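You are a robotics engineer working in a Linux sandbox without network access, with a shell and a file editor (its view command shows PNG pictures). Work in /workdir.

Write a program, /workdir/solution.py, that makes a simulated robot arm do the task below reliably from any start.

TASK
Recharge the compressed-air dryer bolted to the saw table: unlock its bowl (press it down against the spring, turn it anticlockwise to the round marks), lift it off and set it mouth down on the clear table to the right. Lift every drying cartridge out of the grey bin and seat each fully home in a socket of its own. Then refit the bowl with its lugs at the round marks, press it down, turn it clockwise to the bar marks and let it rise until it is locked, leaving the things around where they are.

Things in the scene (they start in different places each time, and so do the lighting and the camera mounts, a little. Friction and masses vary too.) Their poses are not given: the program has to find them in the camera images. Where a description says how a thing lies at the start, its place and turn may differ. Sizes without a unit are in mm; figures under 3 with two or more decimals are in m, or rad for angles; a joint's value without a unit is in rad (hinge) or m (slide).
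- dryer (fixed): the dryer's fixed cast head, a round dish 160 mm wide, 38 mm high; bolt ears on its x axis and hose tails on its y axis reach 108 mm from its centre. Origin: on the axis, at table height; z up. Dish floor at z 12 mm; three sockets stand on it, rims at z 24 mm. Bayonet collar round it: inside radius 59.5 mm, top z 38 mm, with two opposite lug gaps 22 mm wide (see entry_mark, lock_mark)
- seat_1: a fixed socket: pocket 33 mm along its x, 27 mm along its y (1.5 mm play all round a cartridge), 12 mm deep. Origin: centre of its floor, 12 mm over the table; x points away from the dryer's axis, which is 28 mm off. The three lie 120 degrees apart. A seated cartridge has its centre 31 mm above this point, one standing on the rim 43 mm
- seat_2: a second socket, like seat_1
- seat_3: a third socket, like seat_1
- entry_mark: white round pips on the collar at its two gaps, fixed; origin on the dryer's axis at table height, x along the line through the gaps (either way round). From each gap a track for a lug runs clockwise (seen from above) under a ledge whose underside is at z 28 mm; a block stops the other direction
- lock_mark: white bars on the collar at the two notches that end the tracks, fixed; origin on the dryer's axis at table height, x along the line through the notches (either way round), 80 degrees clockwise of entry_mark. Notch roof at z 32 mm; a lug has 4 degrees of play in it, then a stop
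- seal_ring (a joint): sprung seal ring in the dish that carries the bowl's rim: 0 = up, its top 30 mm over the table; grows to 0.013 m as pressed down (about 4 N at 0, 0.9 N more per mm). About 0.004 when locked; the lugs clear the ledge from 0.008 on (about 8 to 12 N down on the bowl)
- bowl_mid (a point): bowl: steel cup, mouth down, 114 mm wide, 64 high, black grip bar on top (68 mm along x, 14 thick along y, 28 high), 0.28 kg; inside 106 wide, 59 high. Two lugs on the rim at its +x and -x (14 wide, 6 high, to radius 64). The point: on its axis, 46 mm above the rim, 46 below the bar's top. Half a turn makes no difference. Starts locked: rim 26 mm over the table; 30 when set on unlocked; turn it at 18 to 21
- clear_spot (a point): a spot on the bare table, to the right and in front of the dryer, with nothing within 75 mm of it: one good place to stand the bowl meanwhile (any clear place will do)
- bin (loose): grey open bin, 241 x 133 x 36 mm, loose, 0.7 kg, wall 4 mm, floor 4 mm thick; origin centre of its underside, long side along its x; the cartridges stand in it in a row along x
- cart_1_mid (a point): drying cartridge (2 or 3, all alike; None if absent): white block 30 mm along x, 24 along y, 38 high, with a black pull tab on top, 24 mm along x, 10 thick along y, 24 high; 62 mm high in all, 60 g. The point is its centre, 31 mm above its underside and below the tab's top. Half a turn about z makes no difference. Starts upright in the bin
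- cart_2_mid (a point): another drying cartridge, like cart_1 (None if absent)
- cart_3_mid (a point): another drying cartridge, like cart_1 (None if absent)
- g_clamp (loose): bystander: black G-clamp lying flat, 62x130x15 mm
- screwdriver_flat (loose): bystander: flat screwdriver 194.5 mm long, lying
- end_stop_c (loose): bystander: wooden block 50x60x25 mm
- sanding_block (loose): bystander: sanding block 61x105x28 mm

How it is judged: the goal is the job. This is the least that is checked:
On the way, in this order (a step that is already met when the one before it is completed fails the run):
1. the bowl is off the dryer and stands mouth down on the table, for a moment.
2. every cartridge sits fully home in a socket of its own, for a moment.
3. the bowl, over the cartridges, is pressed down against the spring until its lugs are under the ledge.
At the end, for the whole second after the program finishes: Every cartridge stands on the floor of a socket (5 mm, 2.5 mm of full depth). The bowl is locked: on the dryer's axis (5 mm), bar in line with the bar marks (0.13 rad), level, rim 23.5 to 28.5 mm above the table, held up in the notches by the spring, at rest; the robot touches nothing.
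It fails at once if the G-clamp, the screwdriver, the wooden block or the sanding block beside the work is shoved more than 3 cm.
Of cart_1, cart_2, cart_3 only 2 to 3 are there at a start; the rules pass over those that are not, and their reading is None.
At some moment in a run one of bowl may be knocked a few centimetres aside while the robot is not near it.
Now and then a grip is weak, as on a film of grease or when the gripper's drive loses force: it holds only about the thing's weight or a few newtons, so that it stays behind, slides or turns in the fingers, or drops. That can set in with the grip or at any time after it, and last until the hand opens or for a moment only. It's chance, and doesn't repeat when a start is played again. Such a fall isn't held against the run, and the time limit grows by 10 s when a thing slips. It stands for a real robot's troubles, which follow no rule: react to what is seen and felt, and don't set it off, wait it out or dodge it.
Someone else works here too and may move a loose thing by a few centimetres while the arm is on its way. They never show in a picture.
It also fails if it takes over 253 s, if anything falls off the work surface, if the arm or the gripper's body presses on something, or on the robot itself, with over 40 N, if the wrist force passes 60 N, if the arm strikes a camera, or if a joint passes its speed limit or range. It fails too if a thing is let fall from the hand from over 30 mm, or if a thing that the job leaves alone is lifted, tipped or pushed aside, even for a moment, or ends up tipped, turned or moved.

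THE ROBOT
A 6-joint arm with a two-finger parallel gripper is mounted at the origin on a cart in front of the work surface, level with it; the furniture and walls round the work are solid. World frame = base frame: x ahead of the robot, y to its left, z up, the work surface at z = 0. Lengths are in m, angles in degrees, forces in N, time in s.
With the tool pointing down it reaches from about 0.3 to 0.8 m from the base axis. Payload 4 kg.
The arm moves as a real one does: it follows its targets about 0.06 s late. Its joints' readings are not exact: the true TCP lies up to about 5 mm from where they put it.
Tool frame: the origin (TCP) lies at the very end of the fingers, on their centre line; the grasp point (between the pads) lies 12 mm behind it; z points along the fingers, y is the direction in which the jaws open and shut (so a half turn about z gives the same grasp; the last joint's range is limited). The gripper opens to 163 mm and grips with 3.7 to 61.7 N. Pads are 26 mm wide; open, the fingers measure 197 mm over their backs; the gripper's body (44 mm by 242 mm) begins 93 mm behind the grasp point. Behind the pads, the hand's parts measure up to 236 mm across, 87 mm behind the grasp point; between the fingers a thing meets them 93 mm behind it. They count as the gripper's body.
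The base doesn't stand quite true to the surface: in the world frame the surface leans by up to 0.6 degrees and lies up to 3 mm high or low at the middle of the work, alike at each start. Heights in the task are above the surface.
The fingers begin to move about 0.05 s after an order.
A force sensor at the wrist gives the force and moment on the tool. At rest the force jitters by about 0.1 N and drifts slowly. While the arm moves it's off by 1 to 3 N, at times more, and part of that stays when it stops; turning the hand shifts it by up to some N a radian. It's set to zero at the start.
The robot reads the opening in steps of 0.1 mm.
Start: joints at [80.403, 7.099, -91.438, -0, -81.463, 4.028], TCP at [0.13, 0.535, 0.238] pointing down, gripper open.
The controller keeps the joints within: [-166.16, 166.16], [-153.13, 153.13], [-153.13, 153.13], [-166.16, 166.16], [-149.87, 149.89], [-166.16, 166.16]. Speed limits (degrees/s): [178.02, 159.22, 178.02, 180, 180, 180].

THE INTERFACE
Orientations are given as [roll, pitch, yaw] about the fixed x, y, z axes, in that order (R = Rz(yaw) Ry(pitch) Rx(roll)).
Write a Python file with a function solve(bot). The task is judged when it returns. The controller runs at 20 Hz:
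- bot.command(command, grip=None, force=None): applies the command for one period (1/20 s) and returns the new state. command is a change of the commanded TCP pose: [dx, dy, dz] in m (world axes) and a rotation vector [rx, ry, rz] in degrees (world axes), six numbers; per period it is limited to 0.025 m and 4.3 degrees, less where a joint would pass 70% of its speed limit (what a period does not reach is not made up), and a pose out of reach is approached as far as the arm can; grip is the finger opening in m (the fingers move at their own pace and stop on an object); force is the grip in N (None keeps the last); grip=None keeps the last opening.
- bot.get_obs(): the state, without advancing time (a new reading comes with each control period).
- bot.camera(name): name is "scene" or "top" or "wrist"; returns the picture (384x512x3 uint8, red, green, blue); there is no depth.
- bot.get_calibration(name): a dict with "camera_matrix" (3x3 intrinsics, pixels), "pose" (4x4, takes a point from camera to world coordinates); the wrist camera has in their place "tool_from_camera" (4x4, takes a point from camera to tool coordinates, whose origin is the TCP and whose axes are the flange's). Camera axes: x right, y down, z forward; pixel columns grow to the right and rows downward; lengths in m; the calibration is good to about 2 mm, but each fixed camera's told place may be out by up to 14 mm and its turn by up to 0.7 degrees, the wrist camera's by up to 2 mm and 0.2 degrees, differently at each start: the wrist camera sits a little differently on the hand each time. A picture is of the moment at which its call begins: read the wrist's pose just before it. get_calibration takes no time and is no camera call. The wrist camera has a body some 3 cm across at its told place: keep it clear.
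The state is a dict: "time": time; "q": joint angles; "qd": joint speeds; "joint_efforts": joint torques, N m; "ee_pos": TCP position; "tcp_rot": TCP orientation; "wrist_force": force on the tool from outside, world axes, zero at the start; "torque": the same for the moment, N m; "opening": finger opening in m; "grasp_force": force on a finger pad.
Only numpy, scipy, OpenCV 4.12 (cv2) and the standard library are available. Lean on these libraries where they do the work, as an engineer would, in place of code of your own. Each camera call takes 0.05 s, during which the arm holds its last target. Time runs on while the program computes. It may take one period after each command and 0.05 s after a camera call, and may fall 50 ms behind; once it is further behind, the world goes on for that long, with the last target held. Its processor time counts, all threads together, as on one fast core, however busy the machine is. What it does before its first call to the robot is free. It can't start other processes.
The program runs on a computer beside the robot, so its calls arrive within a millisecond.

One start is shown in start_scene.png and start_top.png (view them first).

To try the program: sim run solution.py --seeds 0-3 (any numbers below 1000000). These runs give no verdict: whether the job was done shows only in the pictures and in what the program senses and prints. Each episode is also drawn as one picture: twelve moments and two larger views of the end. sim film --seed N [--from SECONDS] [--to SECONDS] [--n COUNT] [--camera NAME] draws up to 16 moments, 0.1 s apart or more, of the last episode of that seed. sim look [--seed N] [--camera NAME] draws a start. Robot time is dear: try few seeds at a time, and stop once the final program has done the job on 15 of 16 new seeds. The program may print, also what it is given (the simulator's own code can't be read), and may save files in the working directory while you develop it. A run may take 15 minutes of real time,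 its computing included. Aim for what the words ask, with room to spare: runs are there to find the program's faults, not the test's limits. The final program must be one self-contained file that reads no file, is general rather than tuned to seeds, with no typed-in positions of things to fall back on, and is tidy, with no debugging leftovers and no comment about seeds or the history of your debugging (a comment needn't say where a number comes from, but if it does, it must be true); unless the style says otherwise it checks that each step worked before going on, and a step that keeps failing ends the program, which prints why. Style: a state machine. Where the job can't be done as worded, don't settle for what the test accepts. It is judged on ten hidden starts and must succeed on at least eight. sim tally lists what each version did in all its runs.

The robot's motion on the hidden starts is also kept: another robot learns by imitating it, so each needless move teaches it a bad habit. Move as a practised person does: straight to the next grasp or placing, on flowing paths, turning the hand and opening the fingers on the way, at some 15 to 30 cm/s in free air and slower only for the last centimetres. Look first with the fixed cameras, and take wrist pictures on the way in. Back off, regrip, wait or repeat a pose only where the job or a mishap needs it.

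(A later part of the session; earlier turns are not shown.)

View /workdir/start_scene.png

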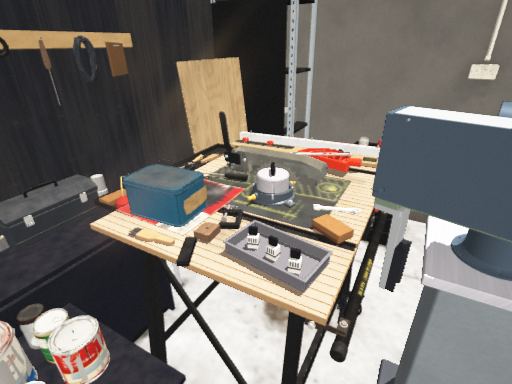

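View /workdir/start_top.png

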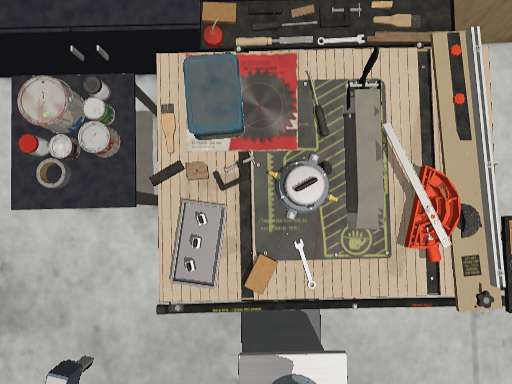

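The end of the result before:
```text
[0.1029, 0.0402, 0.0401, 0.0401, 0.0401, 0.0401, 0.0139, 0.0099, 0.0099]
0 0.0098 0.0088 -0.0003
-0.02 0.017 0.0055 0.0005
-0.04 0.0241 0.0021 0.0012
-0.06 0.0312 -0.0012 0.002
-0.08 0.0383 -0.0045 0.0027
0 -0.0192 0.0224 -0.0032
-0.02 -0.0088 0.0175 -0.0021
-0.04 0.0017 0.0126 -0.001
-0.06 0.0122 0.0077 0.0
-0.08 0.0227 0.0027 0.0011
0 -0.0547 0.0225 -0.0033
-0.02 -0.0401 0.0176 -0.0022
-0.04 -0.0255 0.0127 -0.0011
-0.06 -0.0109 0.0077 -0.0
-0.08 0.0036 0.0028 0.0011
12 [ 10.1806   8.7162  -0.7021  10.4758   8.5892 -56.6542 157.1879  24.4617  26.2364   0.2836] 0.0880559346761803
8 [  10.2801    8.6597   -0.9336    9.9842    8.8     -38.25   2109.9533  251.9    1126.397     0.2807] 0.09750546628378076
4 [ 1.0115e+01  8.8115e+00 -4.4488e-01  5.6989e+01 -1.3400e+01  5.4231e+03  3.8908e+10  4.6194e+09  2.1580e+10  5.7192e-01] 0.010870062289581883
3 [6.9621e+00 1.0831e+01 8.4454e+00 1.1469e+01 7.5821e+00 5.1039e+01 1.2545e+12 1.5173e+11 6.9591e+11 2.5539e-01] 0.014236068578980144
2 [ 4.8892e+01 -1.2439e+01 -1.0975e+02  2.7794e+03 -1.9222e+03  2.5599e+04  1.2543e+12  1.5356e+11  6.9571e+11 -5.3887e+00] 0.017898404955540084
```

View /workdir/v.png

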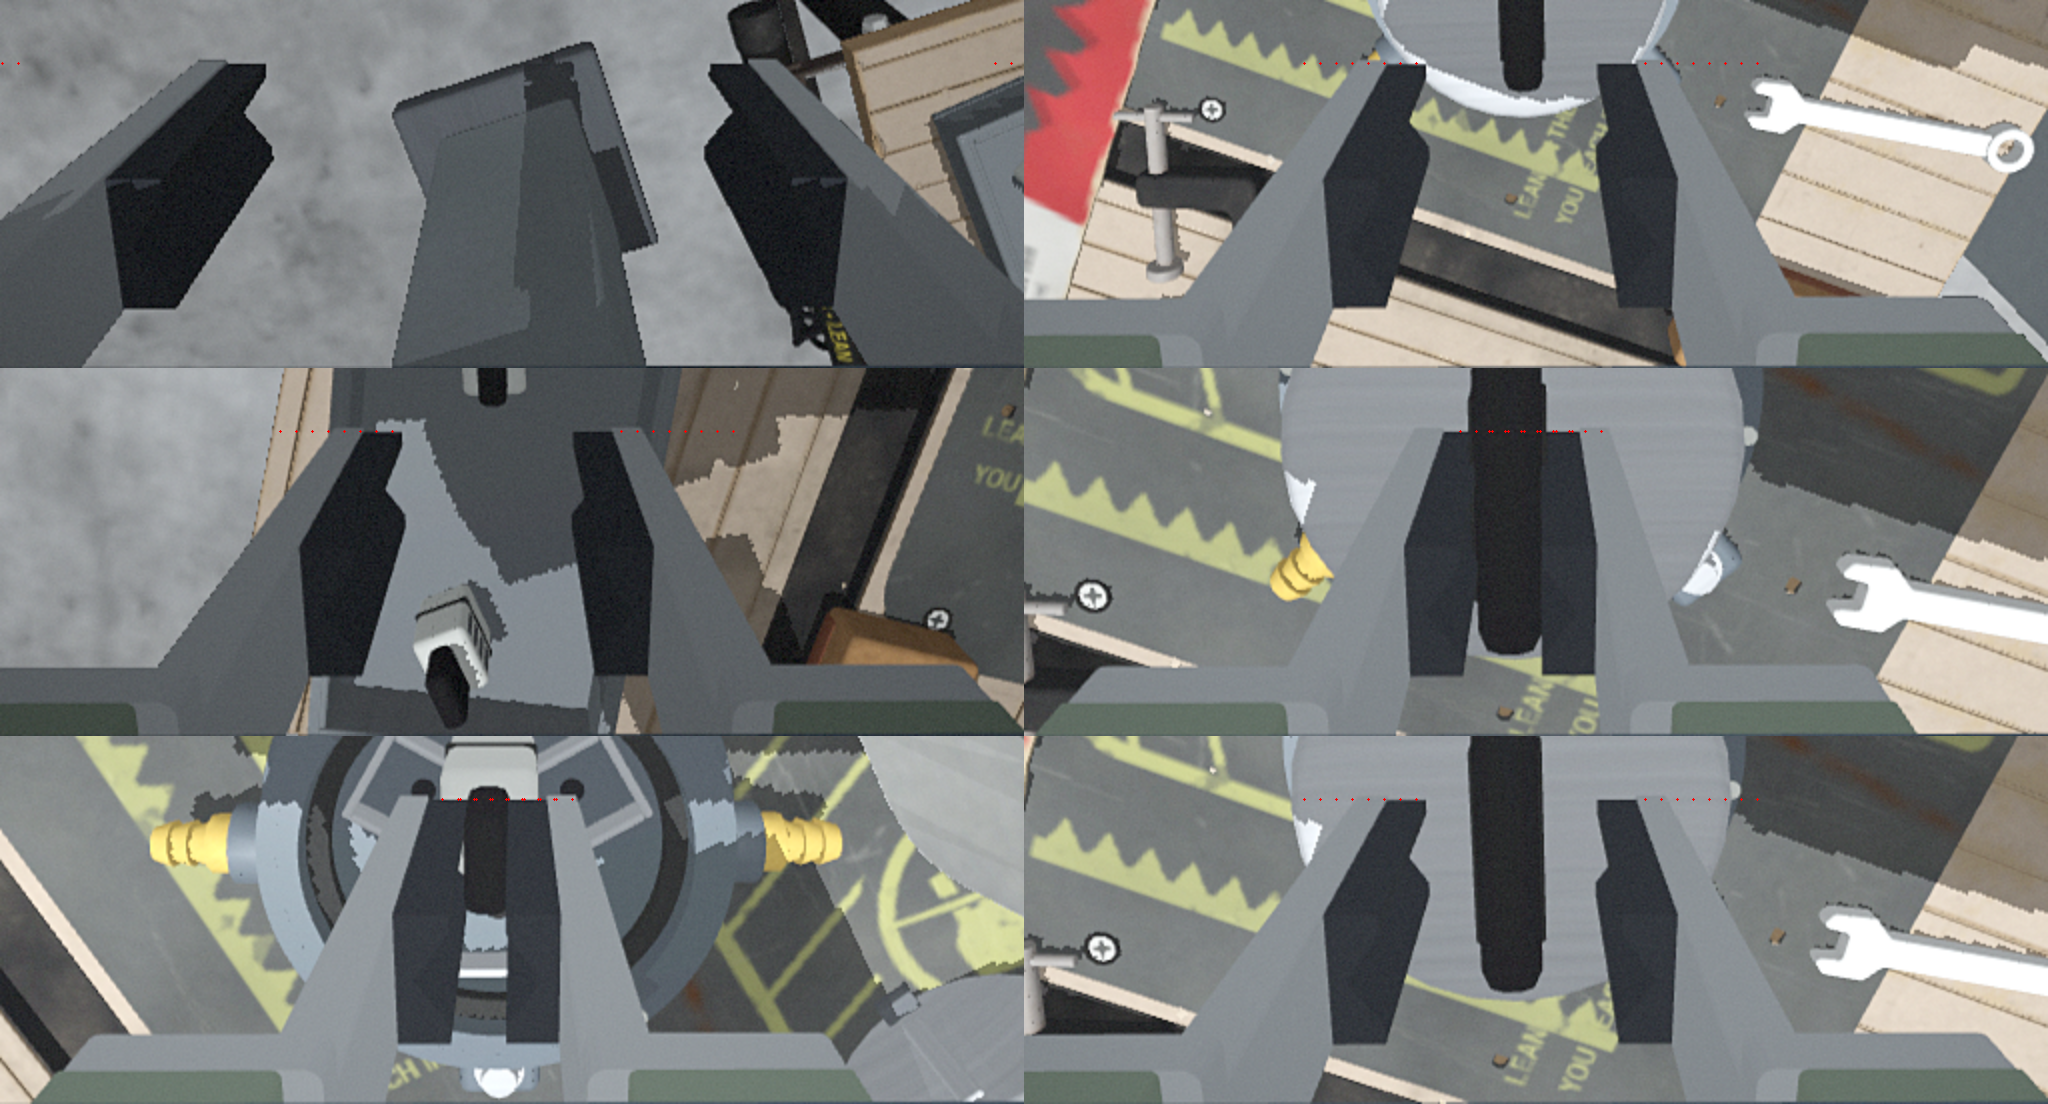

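```bash
cd /workdir; python3 - <<'E'
s=open('m.py').read()
s=s.replace("backp((326.3,289),-.04),backp((323.3,353.3),-.05)","backp((326.3,289),-.056),backp((323.3,353.3),-.056)")
s=s.replace("for R in (12,8,4,3,2)","for R in (4,3,2,2)")
s=s.replace("in zip(pics,meas)])","in zip(pics,meas)]+[10*(proj(x[3:9].reshape(2,3),0)[:,1]-[289,353.4])])")
s+='''
x0=x.copy()
# camera offsets over starts from the tip edge and the near outer edge
res=[]
for sd in range(10,40):
    g=cv2.cvtColor(cv2.imread(f'data/look/wrist_{sd}.png'),cv2.COLOR_BGR2GRAY).astype(np.float32)
    off=np.zeros(3)
    def pp(off):
        out=[];nn=[]
        for s in(-1,1):
            P=poly(x0,.1633,s)
            for i in range(2):
                f=np.linspace(.15,.85 if i==0 else .35,10)[:,None]; uv=proj(P[i]*(1-f)+P[i+1]*f,off); t=uv[-1]-uv[0]; t/=np.linalg.norm(t)
                out.append(uv); nn.append(np.tile(s*np.array([t[1],-t[0]]),(10,1)))
        return np.vstack(out),np.vstack(nn)
    g=np.log(g+10)
    for R in (6,4,2):
        uv,n=pp(off); s=np.arange(-R-1,R+1.1,.5); S=(uv[:,None]+n[:,None]*s[None,:,None]).astype(np.float32)
        v=cv2.remap(g,S[...,0],S[...,1],cv2.INTER_LINEAR); gr=v[:,2:]-v[:,:-2]; k=gr[:,1:-1].argmax(1)+1; m=uv+n*s[1:-1][k][:,None]
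        r=least_squares(lambda o:((pp(o)[0]-m)*n).sum(1),off,loss='cauchy',f_scale=.5,x_scale=.001); off=r.x
    res.append(off*1000); print(sd,off*1000,np.median(abs(r.fun)).round(2))
print(np.median(res,0),np.std(res,0))
'''
open('m.py','w').write(s)
E
python3 m.py | tail -36
```

```text
-0.08 0.0036 0.0028 0.0011
4 [ 10.2988   8.6621  -1.0296  10.2819   8.664  -56.3449 -14.1009   8.8077 -55.7382   0.2633] 0.07312036253964549
3 [ 10.2697   8.667   -0.9     10.2798   8.6605 -56.3415 -14.017    8.7765 -55.8531   0.2572] 0.06395574055510317
2 [ 10.2548   8.673   -0.8347  10.2768   8.6603 -56.3354 -14.0199   8.7785 -55.8492   0.2571] 0.05959985751816865
2 [ 10.2528   8.675   -0.8269  10.2821   8.6629 -56.3459 -14.0227   8.7771 -55.8454   0.2579] 0.061491379941519916
10 [ 0.2047  2.0987 -2.146 ] 0.08
11 [ 0.2459 -0.2482 -0.8298] 0.03
12 [-1.5476  1.1357  0.1566] 0.02
13 [-0.921  -0.1466 -0.1366] 0.03
14 [-0.1134  0.3798 -1.0878] 0.03
15 [-1.1594  2.7082  0.7983] 0.14
16 [ 0.0718  1.2316 -0.2103] 0.04
17 [-2.1316  1.443   3.8697] 0.2
18 [ 0.237   0.7873 -0.9159] 0.04
19 [-0.5229  2.1829 -1.351 ] 0.03
20 [-0.9561  0.7185  0.0431] 0.05
21 [-1.566   0.6952 -1.0058] 0.04
22 [-0.2738  0.4083 -1.538 ] 0.22
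23 [-0.8614  0.7959  1.1232] 0.17
24 [-0.8649 -0.0106 -6.333 ] 0.75
25 [-0.0585  2.0121 -1.5171] 0.05
26 [ 0.5719  1.5817 -0.3727] 0.08
27 [-1.1062 -0.4353 -1.2445] 0.07
28 [-1.9235  1.7112 -1.4285] 0.04
29 [0.2025 0.4381 0.727 ] 0.04
30 [ 0.1157  0.8471 -1.8505] 0.04
31 [-1.9636 -0.3315 -1.3382] 0.02
32 [-1.1659  1.5049 -0.8679] 0.03
33 [-2.7782  1.1622  8.1178] 0.44
34 [ 0.2743  1.5549 -0.6836] 0.06
35 [ 0.3014  0.2975 -2.2967] 0.04
36 [-1.3257  0.0916 -1.5547] 0.05
37 [-0.5288  1.474  -2.9051] 0.06
38 [-0.0468  0.7273 -1.5066] 0.01
39 [-1.5934 -0.0755 -1.0963] 0.05
[-0.6951  0.7916 -1.0468] [0.8668 0.811  2.2771]
```

```bash
cd /workdir; cat > dev/vision.py <<'E'
import itertools
from collections import namedtuple

import cv2
import numpy as np
from scipy.spatial.transform import Rotation

MM = 0.001

# ---------------------------------------------------------------- geometry


def frame(xyz=(0, 0, 0), yaw=0.0, tilt=(0, 0)):
    """Pose matrix: a turn about z, then a tilt (horizontal rotation vector), in degrees."""
    pose = np.eye(4)
    turn = Rotation.from_rotvec([[tilt[0], tilt[1], 0], [0, 0, yaw]], degrees=True).as_matrix()
    pose[:3, :3] = turn[0] @ turn[1]
    pose[:3, 3] = xyz
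    return pose


def apply(pose, points):
    return np.asarray(points) @ pose[:3, :3].T + pose[:3, 3]


def moved_to(pose, xyz):
    pose = pose.copy()
    pose[:3, 3] = xyz
    return pose


def tilt_of(pose):
    """Horizontal rotation vector (degrees) that takes the vertical to the pose's z axis."""
    x, y, z = pose[:3, 2]
    lean = np.hypot(x, y)
    return np.array([-y, x]) * np.degrees(np.arctan2(lean, z)) / max(lean, 1e-9)


def yaw_of(pose):
    level = frame(tilt=-tilt_of(pose)) @ pose
    return np.degrees(np.arctan2(level[1, 0], level[0, 0]))


def nearest_turn(angle, to, period=180.0):
    """The angle, changed by whole periods to lie nearest to another."""
    return to + (angle - to + period / 2) % period - period / 2


def heading(angle):
    return np.array([np.cos(np.radians(angle)), np.sin(np.radians(angle)), 0.0])


def length(vector):
    return float(np.linalg.norm(vector))


def gap(a, b):
    """Horizontal distance between two points."""
    return length(a[:2] - b[:2])


# ---------------------------------------------------------------- shapes
# A shape is a list of convex parts. A part's shade says whether it is lighter (+1) or
# darker (-1) than what lies round it in a picture, or may be either (0).

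Part = namedtuple("Part", "points shade")


def block(size, centre, rounding=0.0):
    """Corner points of a box with rounded edges; arguments in mm."""
    signs = np.array(list(itertools.product((-1, 1), repeat=3)))
    bulge = np.array(list(itertools.product((0, 1), repeat=3))[1:], float)
    bulge *= rounding / np.linalg.norm(bulge, axis=1, keepdims=True)
    corner = np.array(size) / 2 - rounding + (bulge if rounding else np.zeros((1, 3)))
    return ((signs[:, None] * corner).reshape(-1, 3) + centre) * MM


def lathe(profile, centre=(0, 0, 0), sides=40):
    """Points of a body of revolution from (radius, height) pairs; arguments in mm."""
    rim = np.array([heading(a) for a in np.linspace(0, 360, sides, endpoint=False)])
    return np.vstack([rim * r + (0, 0, z) + centre for r, z in profile]) * MM


def turned(shape, yaw):
    return [Part(apply(frame(yaw=yaw), part.points), part.shade) for part in shape]


# Origins: the bowl's and the cartridge's at the centre of the underside; the marks' and the
# sockets' on the dryer's axis at table height, x towards a round mark and a socket.
BOWL = [Part(block((68, 14, 33), (0, 0, 75.5), 5), -1),
        Part(lathe([(57, 0), (57, 58), (55.2, 62.2), (51, 64)]), 0)]
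CARTRIDGE = [Part(block((24, 10, 27), (0, 0, 48.5), 3), -1),
             Part(block((30, 24, 38), (0, 0, 19), 2.5), 1)]
BIN = [Part(block((243, 135, 36), (0, 0, 18)), 1)]
LOCK_TURN = 80.0
MARKS = [part for side in (-1, 1) for part in
         [Part(lathe([(3, 38.5)], (side * 69.5, 0, 0), 12), 1)]
         + turned([Part(block((8, 3.6, 0.6), (side * 68.5, 0, 38.3)), 1)], -LOCK_TURN)]
SOCKET = [Part(lathe([(4, 12)], (28, 0, 0), 16), -1),
          Part(block((33, 2.5, 12), (28, 14.75, 18)), 1),
          Part(block((33, 2.5, 12), (28, -14.75, 18)), 1),
          Part(block((2.5, 27, 12), (45.75, 0, 18)), 1),
          Part(block((2.5, 27, 12), (10.25, 0, 18)), 1)]
SOCKETS = [part for k in range(3) for part in turned(SOCKET, 120 * k)]
SEAL_BORE = [Part(lathe([(50.5, 30)]), 1)]


def pads(opening):
    """The fingers' black pads in the hand's frame (origin TCP, z up the fingers)."""
    y = opening / 2 / MM + 4.33
    return [Part(block((24.3, 8.67, 55.5), (0, side * y, 27.75)), -1) for side in (-1, 1)]


def fingers(opening):
    y = opening / 2 / MM + 9
    return [Part(block((28, 18, 90), (0, side * y, 45)), 0) for side in (-1, 1)]


# ---------------------------------------------------------------- vision

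Edges = namedtuple("Edges", "points normals shades parts")
Match = namedtuple("Match", "score pose")
NO_MATCH = Match(0.0, None)


class View:
    """A picture with its camera's pose and a mask of the pixels that something hides."""

    def __init__(self, rgb, matrix, pose):
        self.rgb, self.matrix, self.pose = rgb, matrix, pose
        self.grey = cv2.cvtColor(rgb, cv2.COLOR_RGB2GRAY).astype(np.float32)
        self.hidden = np.zeros(self.grey.shape, np.uint8)

    def local(self, points):
        return (points - self.pose[:3, 3]) @ self.pose[:3, :3]

    def project(self, points):
        pixels = self.local(points) @ self.matrix.T
        return pixels[..., :2] / np.maximum(pixels[..., 2:], 0.01)

    def back_project(self, pixel, height):
        ray = self.pose[:3, :3] @ np.linalg.solve(self.matrix, [pixel[0], pixel[1], 1.0])
        return self.pose[:3, 3] + ray * (height - self.pose[2, 3]) / ray[2]

    def scale(self, point):
        """Pixels per metre at a point."""
        return self.matrix[0, 0] / max(self.local(point)[2], 0.05)

    def hull(self, part, pose):
        return cv2.convexHull(self.project(apply(pose, part.points)).astype(np.float32))

    def hide(self, shape, pose):
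        for part in shape:
            paint(self.hidden, self.hull(part, pose))

    def shows(self, points):
        return ~masked(self.hidden, self.project(points))

    def sample(self, image, pixels):
        pixels = pixels.astype(np.float32)
        return cv2.remap(image, pixels[..., 0], pixels[..., 1], cv2.INTER_LINEAR,
                         borderMode=cv2.BORDER_REPLICATE)


def paint(mask, hull):
    corners = np.round(hull).astype(np.int32)
    cv2.fillConvexPoly(mask, corners, 1)
    cv2.polylines(mask, [corners], True, 1, 2)


def masked(mask, pixels):
    """Which pixels are set in the mask or lie outside it."""
    u, v = np.round(pixels).astype(int).T
    outside = (u < 2) | (v < 2) | (u > mask.shape[1] - 3) | (v > mask.shape[0] - 3)
    return outside | (mask[np.where(outside, 0, v), np.where(outside, 0, u)] > 0)


def outline(view, shape, pose, clip=True):
    """Points (in the shape's frame) along the visible outline of each of its parts."""
    cover = view.hidden.copy() if clip else np.zeros_like(view.hidden)
    eye = apply(np.linalg.inv(pose), view.pose[:3, 3])
    rows = []
    for index in np.argsort([length(part.points.mean(0) - eye) for part in shape]):
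        part = shape[index]
        pixels = view.project(apply(pose, part.points))
        ring = cv2.convexHull(pixels.astype(np.float32), returnPoints=False)[:, 0]
        ahead = np.roll(ring, -1)
        side = pixels[ahead] - pixels[ring]
        size = np.linalg.norm(side, axis=1) + 1e-9
        end = np.cumsum(size)
        count = int(np.clip(end[-1] / 2, 8, 60))
        along = (np.arange(count) + 0.5) * end[-1] / count
        k = np.searchsorted(end, along)
        share = (1 - (end[k] - along) / size[k])[:, None]
        seen = ~masked(cover, pixels[ring[k]] + share * side[k])
        points = part.points[ring[k]] * (1 - share) + part.points[ahead[k]] * share
        normals = side[k][:, ::-1] * (1, -1) / size[k, None]
        rows.append(np.c_[points, normals, np.tile((part.shade, index), (count, 1))][seen])
        paint(cover, pixels[ring])
    rows = np.vstack(rows)
    return Edges(rows[:, :3], rows[:, 3:5], rows[:, 5], rows[:, 6])


def find_edges(view, edges, pose, reach):
    """For each outline point, the signed distance (pixels) to the likeliest edge; NaN if none."""
    steps = np.arange(-reach - 2, reach + 3)
    pixels = view.project(apply(pose, edges.points))
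    line = view.sample(view.grey, pixels[:, None] + edges.normals[:, None] * steps[:, None])
    fall = line[:, :-2] - line[:, 2:]
    fall = np.where(edges.shades[:, None] == 0, np.abs(fall), fall * edges.shades[:, None])
    before, here, after = fall[:, :-2], fall[:, 1:-1], fall[:, 2:]
    contrast = here / (line[:, 2:-2] + 15)
    peak = (here >= before) & (here > after) & (contrast > 0.1) & (here > 7)
    offset = steps[2:-2] + 0.5 * (after - before) / np.maximum(2 * here - before - after, 1e-6)
    merit = peak * np.minimum(contrast, 0.4) / (1 + (offset / (0.7 * reach)) ** 2)
    best = np.arange(len(line)), merit.argmax(1)
    return np.where(merit[best] > 0, offset[best], np.nan)


def fit(views, shape, pose, slack, reaches=(6, 3, 2), prior=None):
    """Refine a pose until the shape's outline lies on the edges in all views.

    slack: how far the pose may be expected to be from the prior (by default the first guess),
    in mm along and degrees about the world's axes. The score is the share of the outline found.
    """
    prior = pose if prior is None else prior
    stiffness = np.diag(np.r_[1 / (np.array(slack[:3]) * MM), 1 / np.radians(slack[3:])] ** 2)
    score = 0.0
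    for reach in reaches:
        rows, misses, parts = [], [], []
        for view in views:
            edges = outline(view, shape, pose)
            if len(edges.points) < 8:
                continue
            points = apply(pose, edges.points)
            local = view.local(points)
            across = np.c_[edges.normals, -(edges.normals * local[:, :2]).sum(1) / local[:, 2]]
            pull = across @ view.pose[:3, :3].T * (view.matrix[0, 0] / local[:, 2:])
            rows.append(np.c_[pull, np.cross(points - pose[:3, 3], pull)])
            misses.append(find_edges(view, edges, pose, reach))
            parts.append(edges.parts)
        if not rows:
            return NO_MATCH
        rows, misses, parts = np.vstack(rows), np.concatenate(misses), np.concatenate(parts)
        found = ~np.isnan(misses)
        misses = np.nan_to_num(misses)
        strain = np.r_[pose[:3, 3] - prior[:3, 3],
                       Rotation.from_matrix(pose[:3, :3] @ prior[:3, :3].T).as_rotvec()]
        step = np.zeros(6)
        for spread in reach * np.array([0.6, 0.4, 0.3, 0.2]):
            weighted = rows.T * (0.3 * found / (1 + ((misses - rows @ step) / spread) ** 2))
            step = np.linalg.solve(weighted @ rows + stiffness, weighted @ misses - stiffness @ strain)
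        pose = moved_to(pose, pose[:3, 3] + step[:3])
        pose[:3, :3] = Rotation.from_rotvec(step[3:]).as_matrix() @ pose[:3, :3]
        score = float(np.mean(found & (np.abs(misses - rows @ step) < 1.0)))
    return Match(score, pose)


def slide(view, shape, poses, radius, shrink=2):
    """Slide the outline of each pose up to radius (m) over the picture; best matches first."""
    anchor = apply(poses[0], shape[0].points.mean(0))
    span = int(radius * view.scale(anchor) / shrink) + 1
    templates = [outline(view, shape, pose, clip=False) for pose in poses]
    cells = [np.round(view.project(apply(pose, edges.points)) / shrink).astype(int)
             for pose, edges in zip(poses, templates)]
    if min(map(len, cells)) < 8:
        return [NO_MATCH]
    low = np.vstack(cells).min(0) - span
    size = np.vstack(cells).max(0) + span + 1 - low
    grid = (np.stack(np.meshgrid(*map(np.arange, size)), -1) + low) * shrink
    patch = view.sample(cv2.GaussianBlur(view.grey, (3, 3), 0.4 * shrink), grid)
    slope = np.stack([cv2.Sobel(patch, -1, 1, 0), cv2.Sobel(patch, -1, 0, 1)]) / (4 * (patch + 15))
    slope /= np.maximum(np.hypot(*slope), 0.3)
    blind = masked(view.hidden, grid.reshape(-1, 2)).reshape(patch.shape)
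    response = []
    for angle in np.arange(16) * np.pi / 8:
        along = np.maximum(-slope[0] * np.cos(angle) - slope[1] * np.sin(angle), 0).astype(np.float32)
        response.append(np.where(blind, np.float32(0.25), cv2.blur(
            cv2.dilate(along * along * along, np.ones((2, 2))), (2, 2), anchor=(0, 0))))
    response += [np.maximum(response[k], response[k + 8]) for k in range(8)]
    matches, width = [], 2 * span + 1
    for pose, edges, cell in zip(poses, templates, cells):
        bins = np.round(np.arctan2(edges.normals[:, 1], edges.normals[:, 0]) * 8 / np.pi).astype(int)
        bins = np.where(edges.shades == 0, 16 + bins % 8, (bins + 8 * (edges.shades < 0)) % 16)
        total = np.zeros((width, width), np.float32)
        for k, (u, v) in zip(bins.tolist(), (cell - low - span).tolist()):
            total += response[k][v:v + width, u:u + width]
        _, best, _, place = cv2.minMaxLoc(total)
        there = view.back_project(view.project(anchor) + (np.array(place) - span) * shrink, anchor[2])
        matches.append(Match(best / len(bins), moved_to(pose, pose[:3, 3] + there - anchor)))
    return sorted(matches, key=lambda match: -match.score)


def dark_spots(view, part, pose, radius):
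    """Places within radius of a pose where the picture has a dark patch of a black part's size."""
    anchor = apply(pose, part.points.mean(0))
    area = cv2.contourArea(view.hull(part, pose))
    centre = view.project(anchor)
    span = radius * view.scale(anchor) + 2 * np.sqrt(area)
    (u0, v0), (u1, v1) = np.clip([centre - span, centre + span], 0, view.grey.shape[::-1]).astype(int)
    if min(u1 - u0, v1 - v0) < 5:
        return []
    patch = cv2.GaussianBlur(view.grey[v0:v1, u0:u1], (3, 3), 0.6) + 255.0 * view.hidden[v0:v1, u0:u1]
    spots = []
    for level in (25, 33, 43, 55, 70, 90):
        _, _, stats, centres = cv2.connectedComponentsWithStats((patch < level).astype(np.uint8))
        likely = (stats[:, 4] > 0.35 * area) & (stats[:, 4] < 2.2 * area)
        likely &= stats[:, 4] > 0.25 * stats[:, 2] * stats[:, 3]
        for pixel in centres[likely]:
            spot = view.back_project(pixel + (u0, v0), anchor[2])
            if gap(spot, anchor) < radius and all(gap(spot, other) > 0.008 for other in spots):
                spots.append(spot)
    return [spot - anchor + pose[:3, 3] for spot in sorted(spots, key=lambda spot: gap(spot, anchor))]
E
cat >> dev/u.py <<'E'
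from dev.vision import *
FLIP=np.diag([1.,-1,-1,1])
def handpose(o):
    T=np.eye(4);T[:3,:3]=Rot.from_euler('xyz',o['tcp_rot'],degrees=True).as_matrix();T[:3,3]=o['ee_pos'];return T@FLIP
def mkview(p,off=(0,0,0),hide=True):
    if 'pose' in p['cal']: return View(p['img'],p['cal']['camera_matrix'],p['cal']['pose'])
    H=handpose(p['obs']); v=View(p['img'],p['cal']['camera_matrix'],H@frame(off)@FLIP@p['cal']['tool_from_camera'])
    if hide: v.hide(fingers(p['obs']['opening']),H); v.hidden[345:]=1
    return v
def padfit(p):
    v=View(p['img'],p['cal']['camera_matrix'],FLIP@p['cal']['tool_from_camera']); op=p['obs']['opening']
    v.hide([Part(block((26,op/MM+5,57),(0,0,28)),0)],frame())
    return fit([v],pads(op),frame(),(3,3,3,.01,.01,.01),(8,4,2)),v
def draw(v,shape,pose,z=3,half=100):
    im=cv2.resize(v.rgb,None,fx=z,fy=z,interpolation=cv2.INTER_CUBIC)
    im[cv2.resize(v.hidden,None,fx=z,fy=z,interpolation=0)>0,2]=160
    if pose is None: return im[:2*half*z,:2*half*z]
    e=outline(v,shape,pose); uv=v.project(apply(pose,e.points)); m=find_edges(v,e,pose,2) if len(uv) else []
    for u,k in zip(uv,m): cv2.circle(im,tuple(np.round((u+.5)*z-.5).astype(int)),1,(0,255,0) if abs(k)<1 else (255,0,0),-1)
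    c=np.clip(v.project(apply(pose,np.vstack([p.points for p in shape]).mean(0))).astype(int),half,[512-half,384-half])
    return im[(c[1]-half)*z:(c[1]+half)*z,(c[0]-half)*z:(c[0]+half)*z]
def show(m): return 'none' if m.pose is None else '%.2f %s yaw %.1f tilt %s'%(m.score,(m.pose[:3,3]*1000).round(1),yaw_of(m.pose),tilt_of(m.pose).round(1))
E
cat > m.py <<'E'
from dev.u import *
import time
d=pickle.load(open('data/p2.pkl','rb')); P=d['pics']
for i in (3,10,11,12,21,24,26): m,v=padfit(P[i]); print(i,show(m))
m,v=padfit(P[10]); off=-m.pose[:3,3]; out=[draw(v,pads(.0401),m.pose,3,105)]
S=(30,30,5,.1,.1,20)
for i in (7,8,9,10,11,12,16):
    v=mkview(P[i],off); g=frame((.6,-.03,.022),-60) if i<16 else frame((.41,-.19,-.004),5); t=time.time()
    sp=dark_spots(v,BOWL[0],g,.06)
    if not sp: print(i,'no spot'); continue
    ms=slide(v,BOWL,[frame(sp[0],a) for a in range(0,180,10)],.008); m=fit([v],BOWL,ms[0].pose,S); print(i,len(sp),show(ms[0]),'|',show(m),time.time()-t)
    if i in(8,11,16): out.append(draw(v,BOWL,m.pose,3,105))
for i in (18,19,20):
    v=mkview(P[i],off); t=time.time()
    ms=slide(v,SOCKETS,[frame((.59,-.045,-.004),a) for a in range(0,120,10)],.005); m=fit([v],SOCKETS+SEAL_BORE,ms[0].pose,S); print(i,show(ms[0]),'|',show(m),time.time()-t)
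    m2=fit([v],MARKS,frame(m.pose[:3,3],13),S); print('   marks',show(m2))
    if i>18: out.append(draw(v,SOCKETS+SEAL_BORE+turned(MARKS,yaw_of(m2.pose)-yaw_of(m.pose)),m.pose,3,105))
for i in (21,24,25):
    v=mkview(P[i],off); g=frame((.51,.29,0.0),0); t=time.time()
    sp=dark_spots(v,CARTRIDGE[0],g,.06)
    ms=slide(v,CARTRIDGE,[frame(sp[0],a) for a in range(0,180,15)],.005); m=fit([v],CARTRIDGE,ms[0].pose,S); print(i,len(sp),show(ms[0]),'|',show(m),time.time()-t)
    out.append(draw(v,CARTRIDGE,m.pose,7,45))
save('v.png',grid(out,3))
E
python3 m.py
```

View /workdir/v.png

```text
3 1.00 [-1.6  0.2  0.8] yaw 0.0 tilt [0. 0.]
10 0.98 [-1.8  0.2  0.5] yaw 0.0 tilt [0. 0.]
11 1.00 [-1.8  0.2  0.6] yaw 0.0 tilt [0. 0.]
12 1.00 [-1.8  0.2  0.6] yaw 0.0 tilt [0. 0.]
21 1.00 [-1.8  0.2  0.6] yaw 0.0 tilt [0. 0.]
24 1.00 [-1.8  0.2  0.6] yaw 0.0 tilt [0. 0.]
26 1.00 [-1.7  0.2  0.7] yaw 0.0 tilt [0. 0.]
7 1 0.54 [589.5 -40.5  22. ] yaw 120.0 tilt [-0.  0.] | 0.48 [591.5 -44.6  21.2] yaw 116.2 tilt [0. 0.] 0.03211164474487305
8 1 0.84 [591.4 -47.   22. ] yaw 110.0 tilt [-0.  0.] | 0.63 [591.3 -46.7  18.2] yaw 113.5 tilt [-0.  0.] 0.033747196197509766
9 1 0.82 [591.1 -46.9  22. ] yaw 110.0 tilt [-0.  0.] | 0.62 [591.  -46.7  18.8] yaw 113.6 tilt [-0.  0.] 0.03266263008117676
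10 1 0.79 [591.1 -46.8  22. ] yaw 110.0 tilt [-0.  0.] | 0.68 [591.  -46.6  18.6] yaw 113.6 tilt [-0.  0.] 0.03488945960998535
11 1 0.72 [591.1 -47.   22. ] yaw 110.0 tilt [-0.  0.] | 0.54 [591.  -47.   19.6] yaw 113.6 tilt [-0.  0.] 0.034948110580444336
12 1 0.67 [591.2 -47.6  22. ] yaw 110.0 tilt [-0.  0.] | 0.55 [591.  -47.1  20. ] yaw 113.8 tilt [-0.  0.] 0.035738229751586914
16 4 0.66 [ 400.8 -155.7   -4. ] yaw 10.0 tilt [-0.  0.] | 0.67 [ 400.5 -156.    -6.9] yaw 13.5 tilt [-0. -0.] 0.03210949897766113
18 0.65 [590. -45.  -4.] yaw 30.0 tilt [-0.  0.] | 0.93 [591.  -46.8  -1.1] yaw 28.4 tilt [0. 0.] 0.09068608283996582
   marks 0.78 [590.6 -46.2  -4.9] yaw 12.9 tilt [-0. -0.]
19 0.78 [590.4 -46.6  -4. ] yaw 30.0 tilt [-0.  0.] | 0.95 [592.6 -46.3  -1. ] yaw 31.2 tilt [0. 0.] 0.08957529067993164
   marks 0.72 [590.8 -46.8  -4.2] yaw 13.0 tilt [ 0. -0.]
20 0.71 [591.7 -47.4  -4. ] yaw 30.0 tilt [-0.  0.] | 0.94 [592.4 -48.   -2.3] yaw 30.1 tilt [0. 0.] 0.11474895477294922
   marks 0.97 [590.7 -48.8  -2.1] yaw 13.9 tilt [-0. -0.]
21 2 0.86 [523.6 308.   -0. ] yaw 15.0 tilt [-0.  0.] | 0.88 [523.2 308.   -3.2] yaw 17.3 tilt [0. 0.] 0.02423405647277832
24 2 0.85 [524.9 307.9  -0. ] yaw 15.0 tilt [-0.  0.] | 0.91 [523.1 307.5  -3.5] yaw 17.3 tilt [0. 0.] 0.02324962615966797
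25 2 0.86 [524.1 307.4  -0. ] yaw 15.0 tilt [-0.  0.] | 0.88 [523.2 307.2  -3.1] yaw 17.3 tilt [0. 0.] 0.0232086181640625
```

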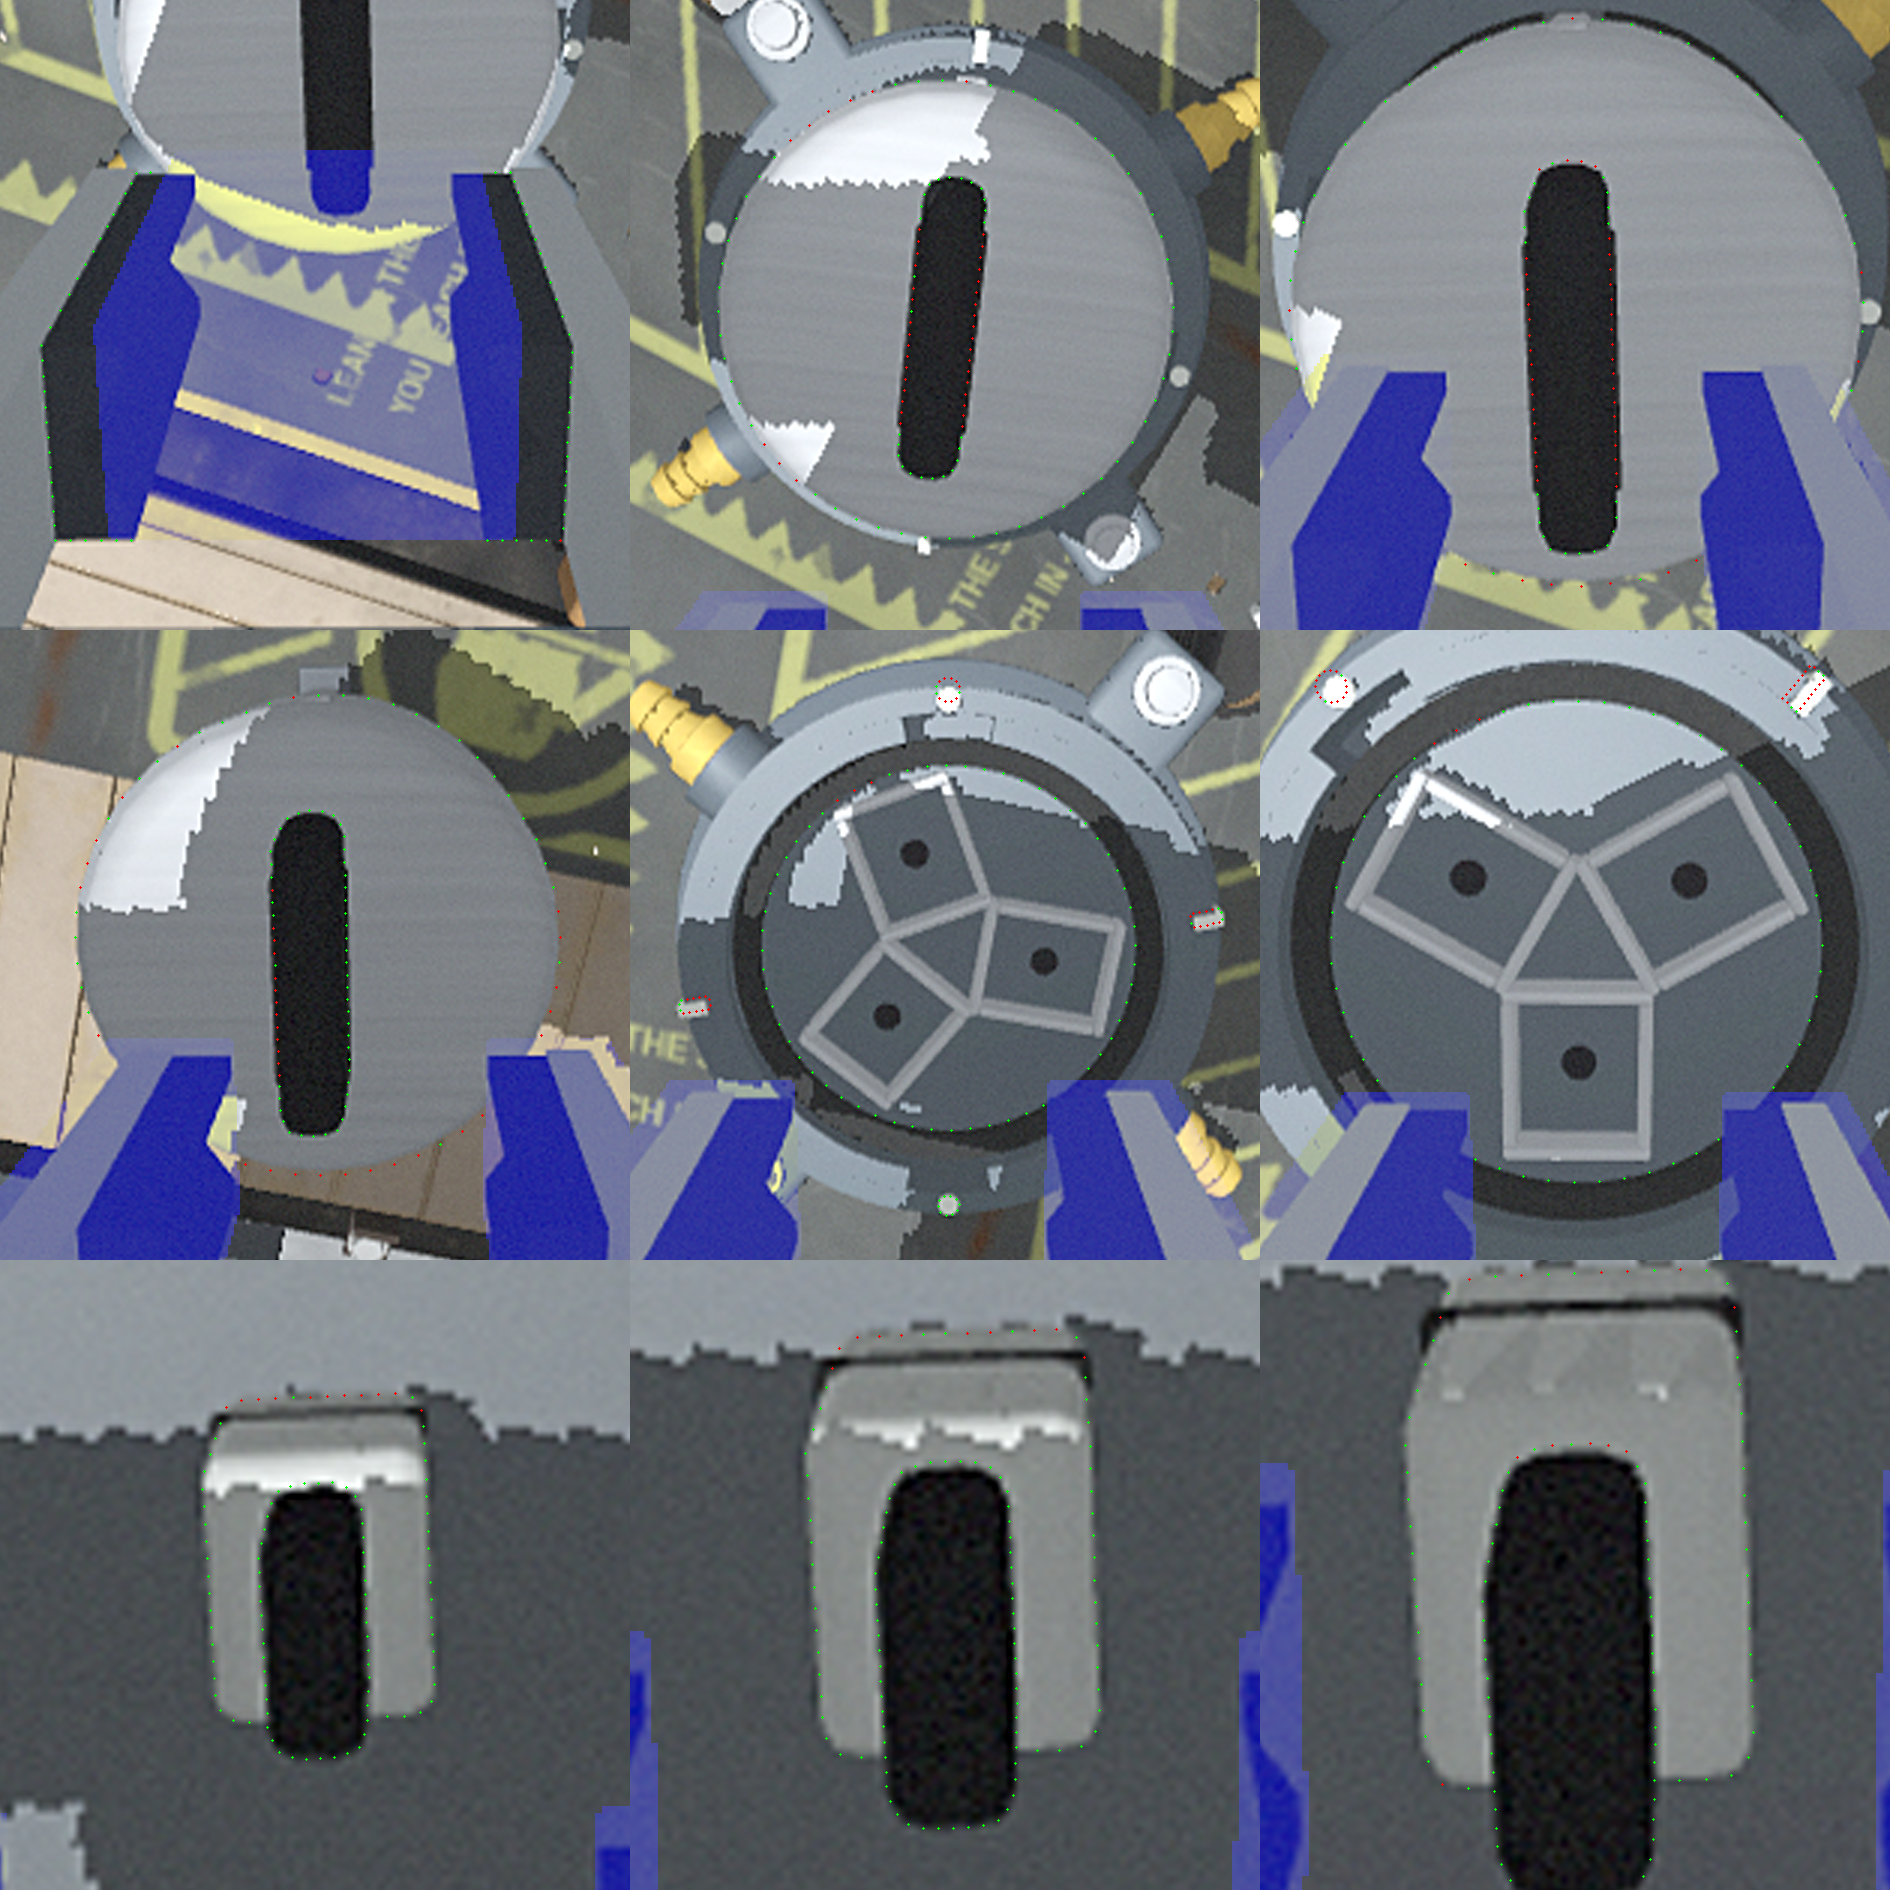

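```bash
cd /workdir; python3 - <<'E'
s=open('dev/vision.py').read()
s=s.replace('''Part = namedtuple("Part", "points shade")''','''Part = namedtuple("Part", "points shade solid", defaults=[True])''')
s=s.replace('''return [Part(apply(frame(yaw=yaw), part.points), part.shade) for part in shape]''','''return [part._replace(points=apply(frame(yaw=yaw), part.points)) for part in shape]''')
a=s.index('SOCKET = ['); b=s.index('SOCKETS =')
s=s[:a]+'''SOCKET = [Part(lathe([(4, 12)], (28, 0, 0), 16), -1),
          Part(block((38, 32, 12), (28, 0, 18)), 1, False)]
'''+s[b:]
s=s.replace("lathe([(50.5, 30)]), 1)","lathe([(50.5, 30)]), 1, False)")
s=s.replace("        paint(cover, pixels[ring])","        if part.solid:\n            paint(cover, pixels[ring])")
open('dev/vision.py','w').write(s)
E
cat > m.py <<'E'
from dev.u import *
from scipy.optimize import least_squares
d=pickle.load(open('data/p2.pkl','rb')); P=d['pics']
m,v=padfit(P[10]); off=-m.pose[:3,3]
def dryer(p):
    sock=[Part(lathe([(p[0], 12)], (28, 0, 0), 16), -1),Part(block((p[1], p[2], 12), (28, 0, 18)), 1, False)]
    marks=[part for side in (-1, 1) for part in
         [Part(lathe([(p[3], 38.5)], (side * p[4], 0, 0), 12), 1)]
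         + turned([Part(block((p[5], p[6], 0.6), (side * p[7], 0, 38.3)), 1)], -80)]
    return marks+turned([q for k in range(3) for q in turned(sock,120*k)],p[9])+[Part(lathe([(p[8], 30)]), 1, False)]
def bowl(p):
    r=p[3];a=np.linspace(0,np.pi/2,4)
    return [Part(np.vstack([block((68, 14, 28+p[4]), (0, 0, 78-p[4]/2), p[0]),block((p[1],p[2],16),(0,0,79))]), -1),Part(lathe([(p[5],0)]+[(p[5]-r+r*np.cos(t),64-r+r*np.sin(t)) for t in a]), 0)]
def cart(p):
    return [Part(block((p[3], 10, 24+p[2]), (0, 0, 50-p[2]/2), p[0]), -1),Part(block((p[4], p[5], 38), (0, 0, 19), p[1]), 1)]
def tune(mk,p,views,pose,S,steps):
    p=np.array(p,float)
    def cost(p,verbose=False):
        sh=mk(p); c=0
        for v,po in zip(views,poses):
            m=fit([v],sh,po,S,(2,2),prior=pose); e=outline(v,sh,m.pose); r=np.nan_to_num(find_edges(v,e,m.pose,2),nan=2); c+=np.mean(np.log1p((r/.4)**2))
            if verbose: print('   ',show(m))
        return c/len(views)
    poses=[fit([v],mk(p),pose,S).pose for v in views]
    best=cost(p)
    for sc in (2,1,1,.5,.5):
        for i in range(len(p)):
            for sg in (1,-1):
                while True:
                    q=p.copy(); q[i]+=sg*sc*steps[i]; c=cost(q)
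                    if c<best-1e-4: best,p=c,q
                    else: break
    print(p.round(2),best); cost(p,True); return p
vs=[mkview(P[i],off) for i in (18,19,20,28,29)]
for v,i in zip(vs[3:],(28,29)): v.hide(CARTRIDGE,handpose(P[i]['obs'])@frame((0,0,-.051)))
p=tune(dryer,[4,38,32,3,69.5,8,3.6,68.5,50.5,20],vs,frame((.591,-.047,-.0035),13),(30,30,.7,.05,.05,20),[.2]*9+[.5])
out=[draw(v,dryer(p),fit([v],dryer(p),frame((.591,-.047,-.0035),13),(30,30,.7,.05,.05,20)).pose,3,105) for v in (vs[0],vs[2],vs[4])]
vs=[mkview(P[i],off) for i in (8,9,10,11,12)]
p=tune(bowl,[5,48,15.2,6,4,57],vs,frame((.591,-.047,.0225),113.5),(30,30,.5,.05,.05,20),[.4,2,.2,1,1,.2])
out+=[draw(v,bowl(p),fit([v],bowl(p),frame((.591,-.047,.0225),113.5),(30,30,.7,.05,.05,20)).pose,3,105) for v in (vs[0],vs[2],vs[4])]
vs=[mkview(P[i],off) for i in (21,24,25)]
p=tune(cart,[3,2.5,3,24,30,24],vs,frame((.523,.3075,-.002),17),(30,30,3,.05,.05,20),[.3,.3,1,.2,.2,.2])
save('v.png',grid(out,3))
E
python3 m.py
```

View /workdir/v.png

```text
[ 4.1  38.4  32.4   3.   68.6   5.1   3.8  68.5  51.7  20.25] 0.6821640537165898
    0.82 [590.7 -46.1  -3.7] yaw 12.8 tilt [0. 0.]
    0.85 [591.1 -46.5  -3.7] yaw 12.8 tilt [0. 0.]
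    0.84 [591.3 -47.1  -3.7] yaw 12.8 tilt [ 0. -0.]
    0.87 [591.5 -47.2  -3.6] yaw 12.8 tilt [ 0. -0.]
    0.88 [591.5 -47.5  -3.6] yaw 12.8 tilt [0. 0.]
[ 5.8 42.  15.6 12.   3.5 57. ] 0.6203377462884492
    0.93 [591.1 -46.8  22.5] yaw 113.4 tilt [ 0. -0.]
    0.92 [591.  -47.   22.5] yaw 113.5 tilt [ 0. -0.]
    0.95 [591.  -47.   22.5] yaw 113.5 tilt [ 0. -0.]
    0.95 [590.9 -47.5  22.5] yaw 113.5 tilt [ 0. -0.]
    0.87 [590.9 -47.7  22.4] yaw 113.5 tilt [ 0. -0.]
[ 3.15  2.95  1.   24.   29.8  24.  ] 0.4038928516083929
    0.88 [523.5 308.   -2.3] yaw 17.5 tilt [0. 0.]
    0.91 [523.5 307.6  -2.4] yaw 17.2 tilt [0. 0.]
    0.92 [523.7 307.3  -2.1] yaw 17.2 tilt [0. 0.]
```

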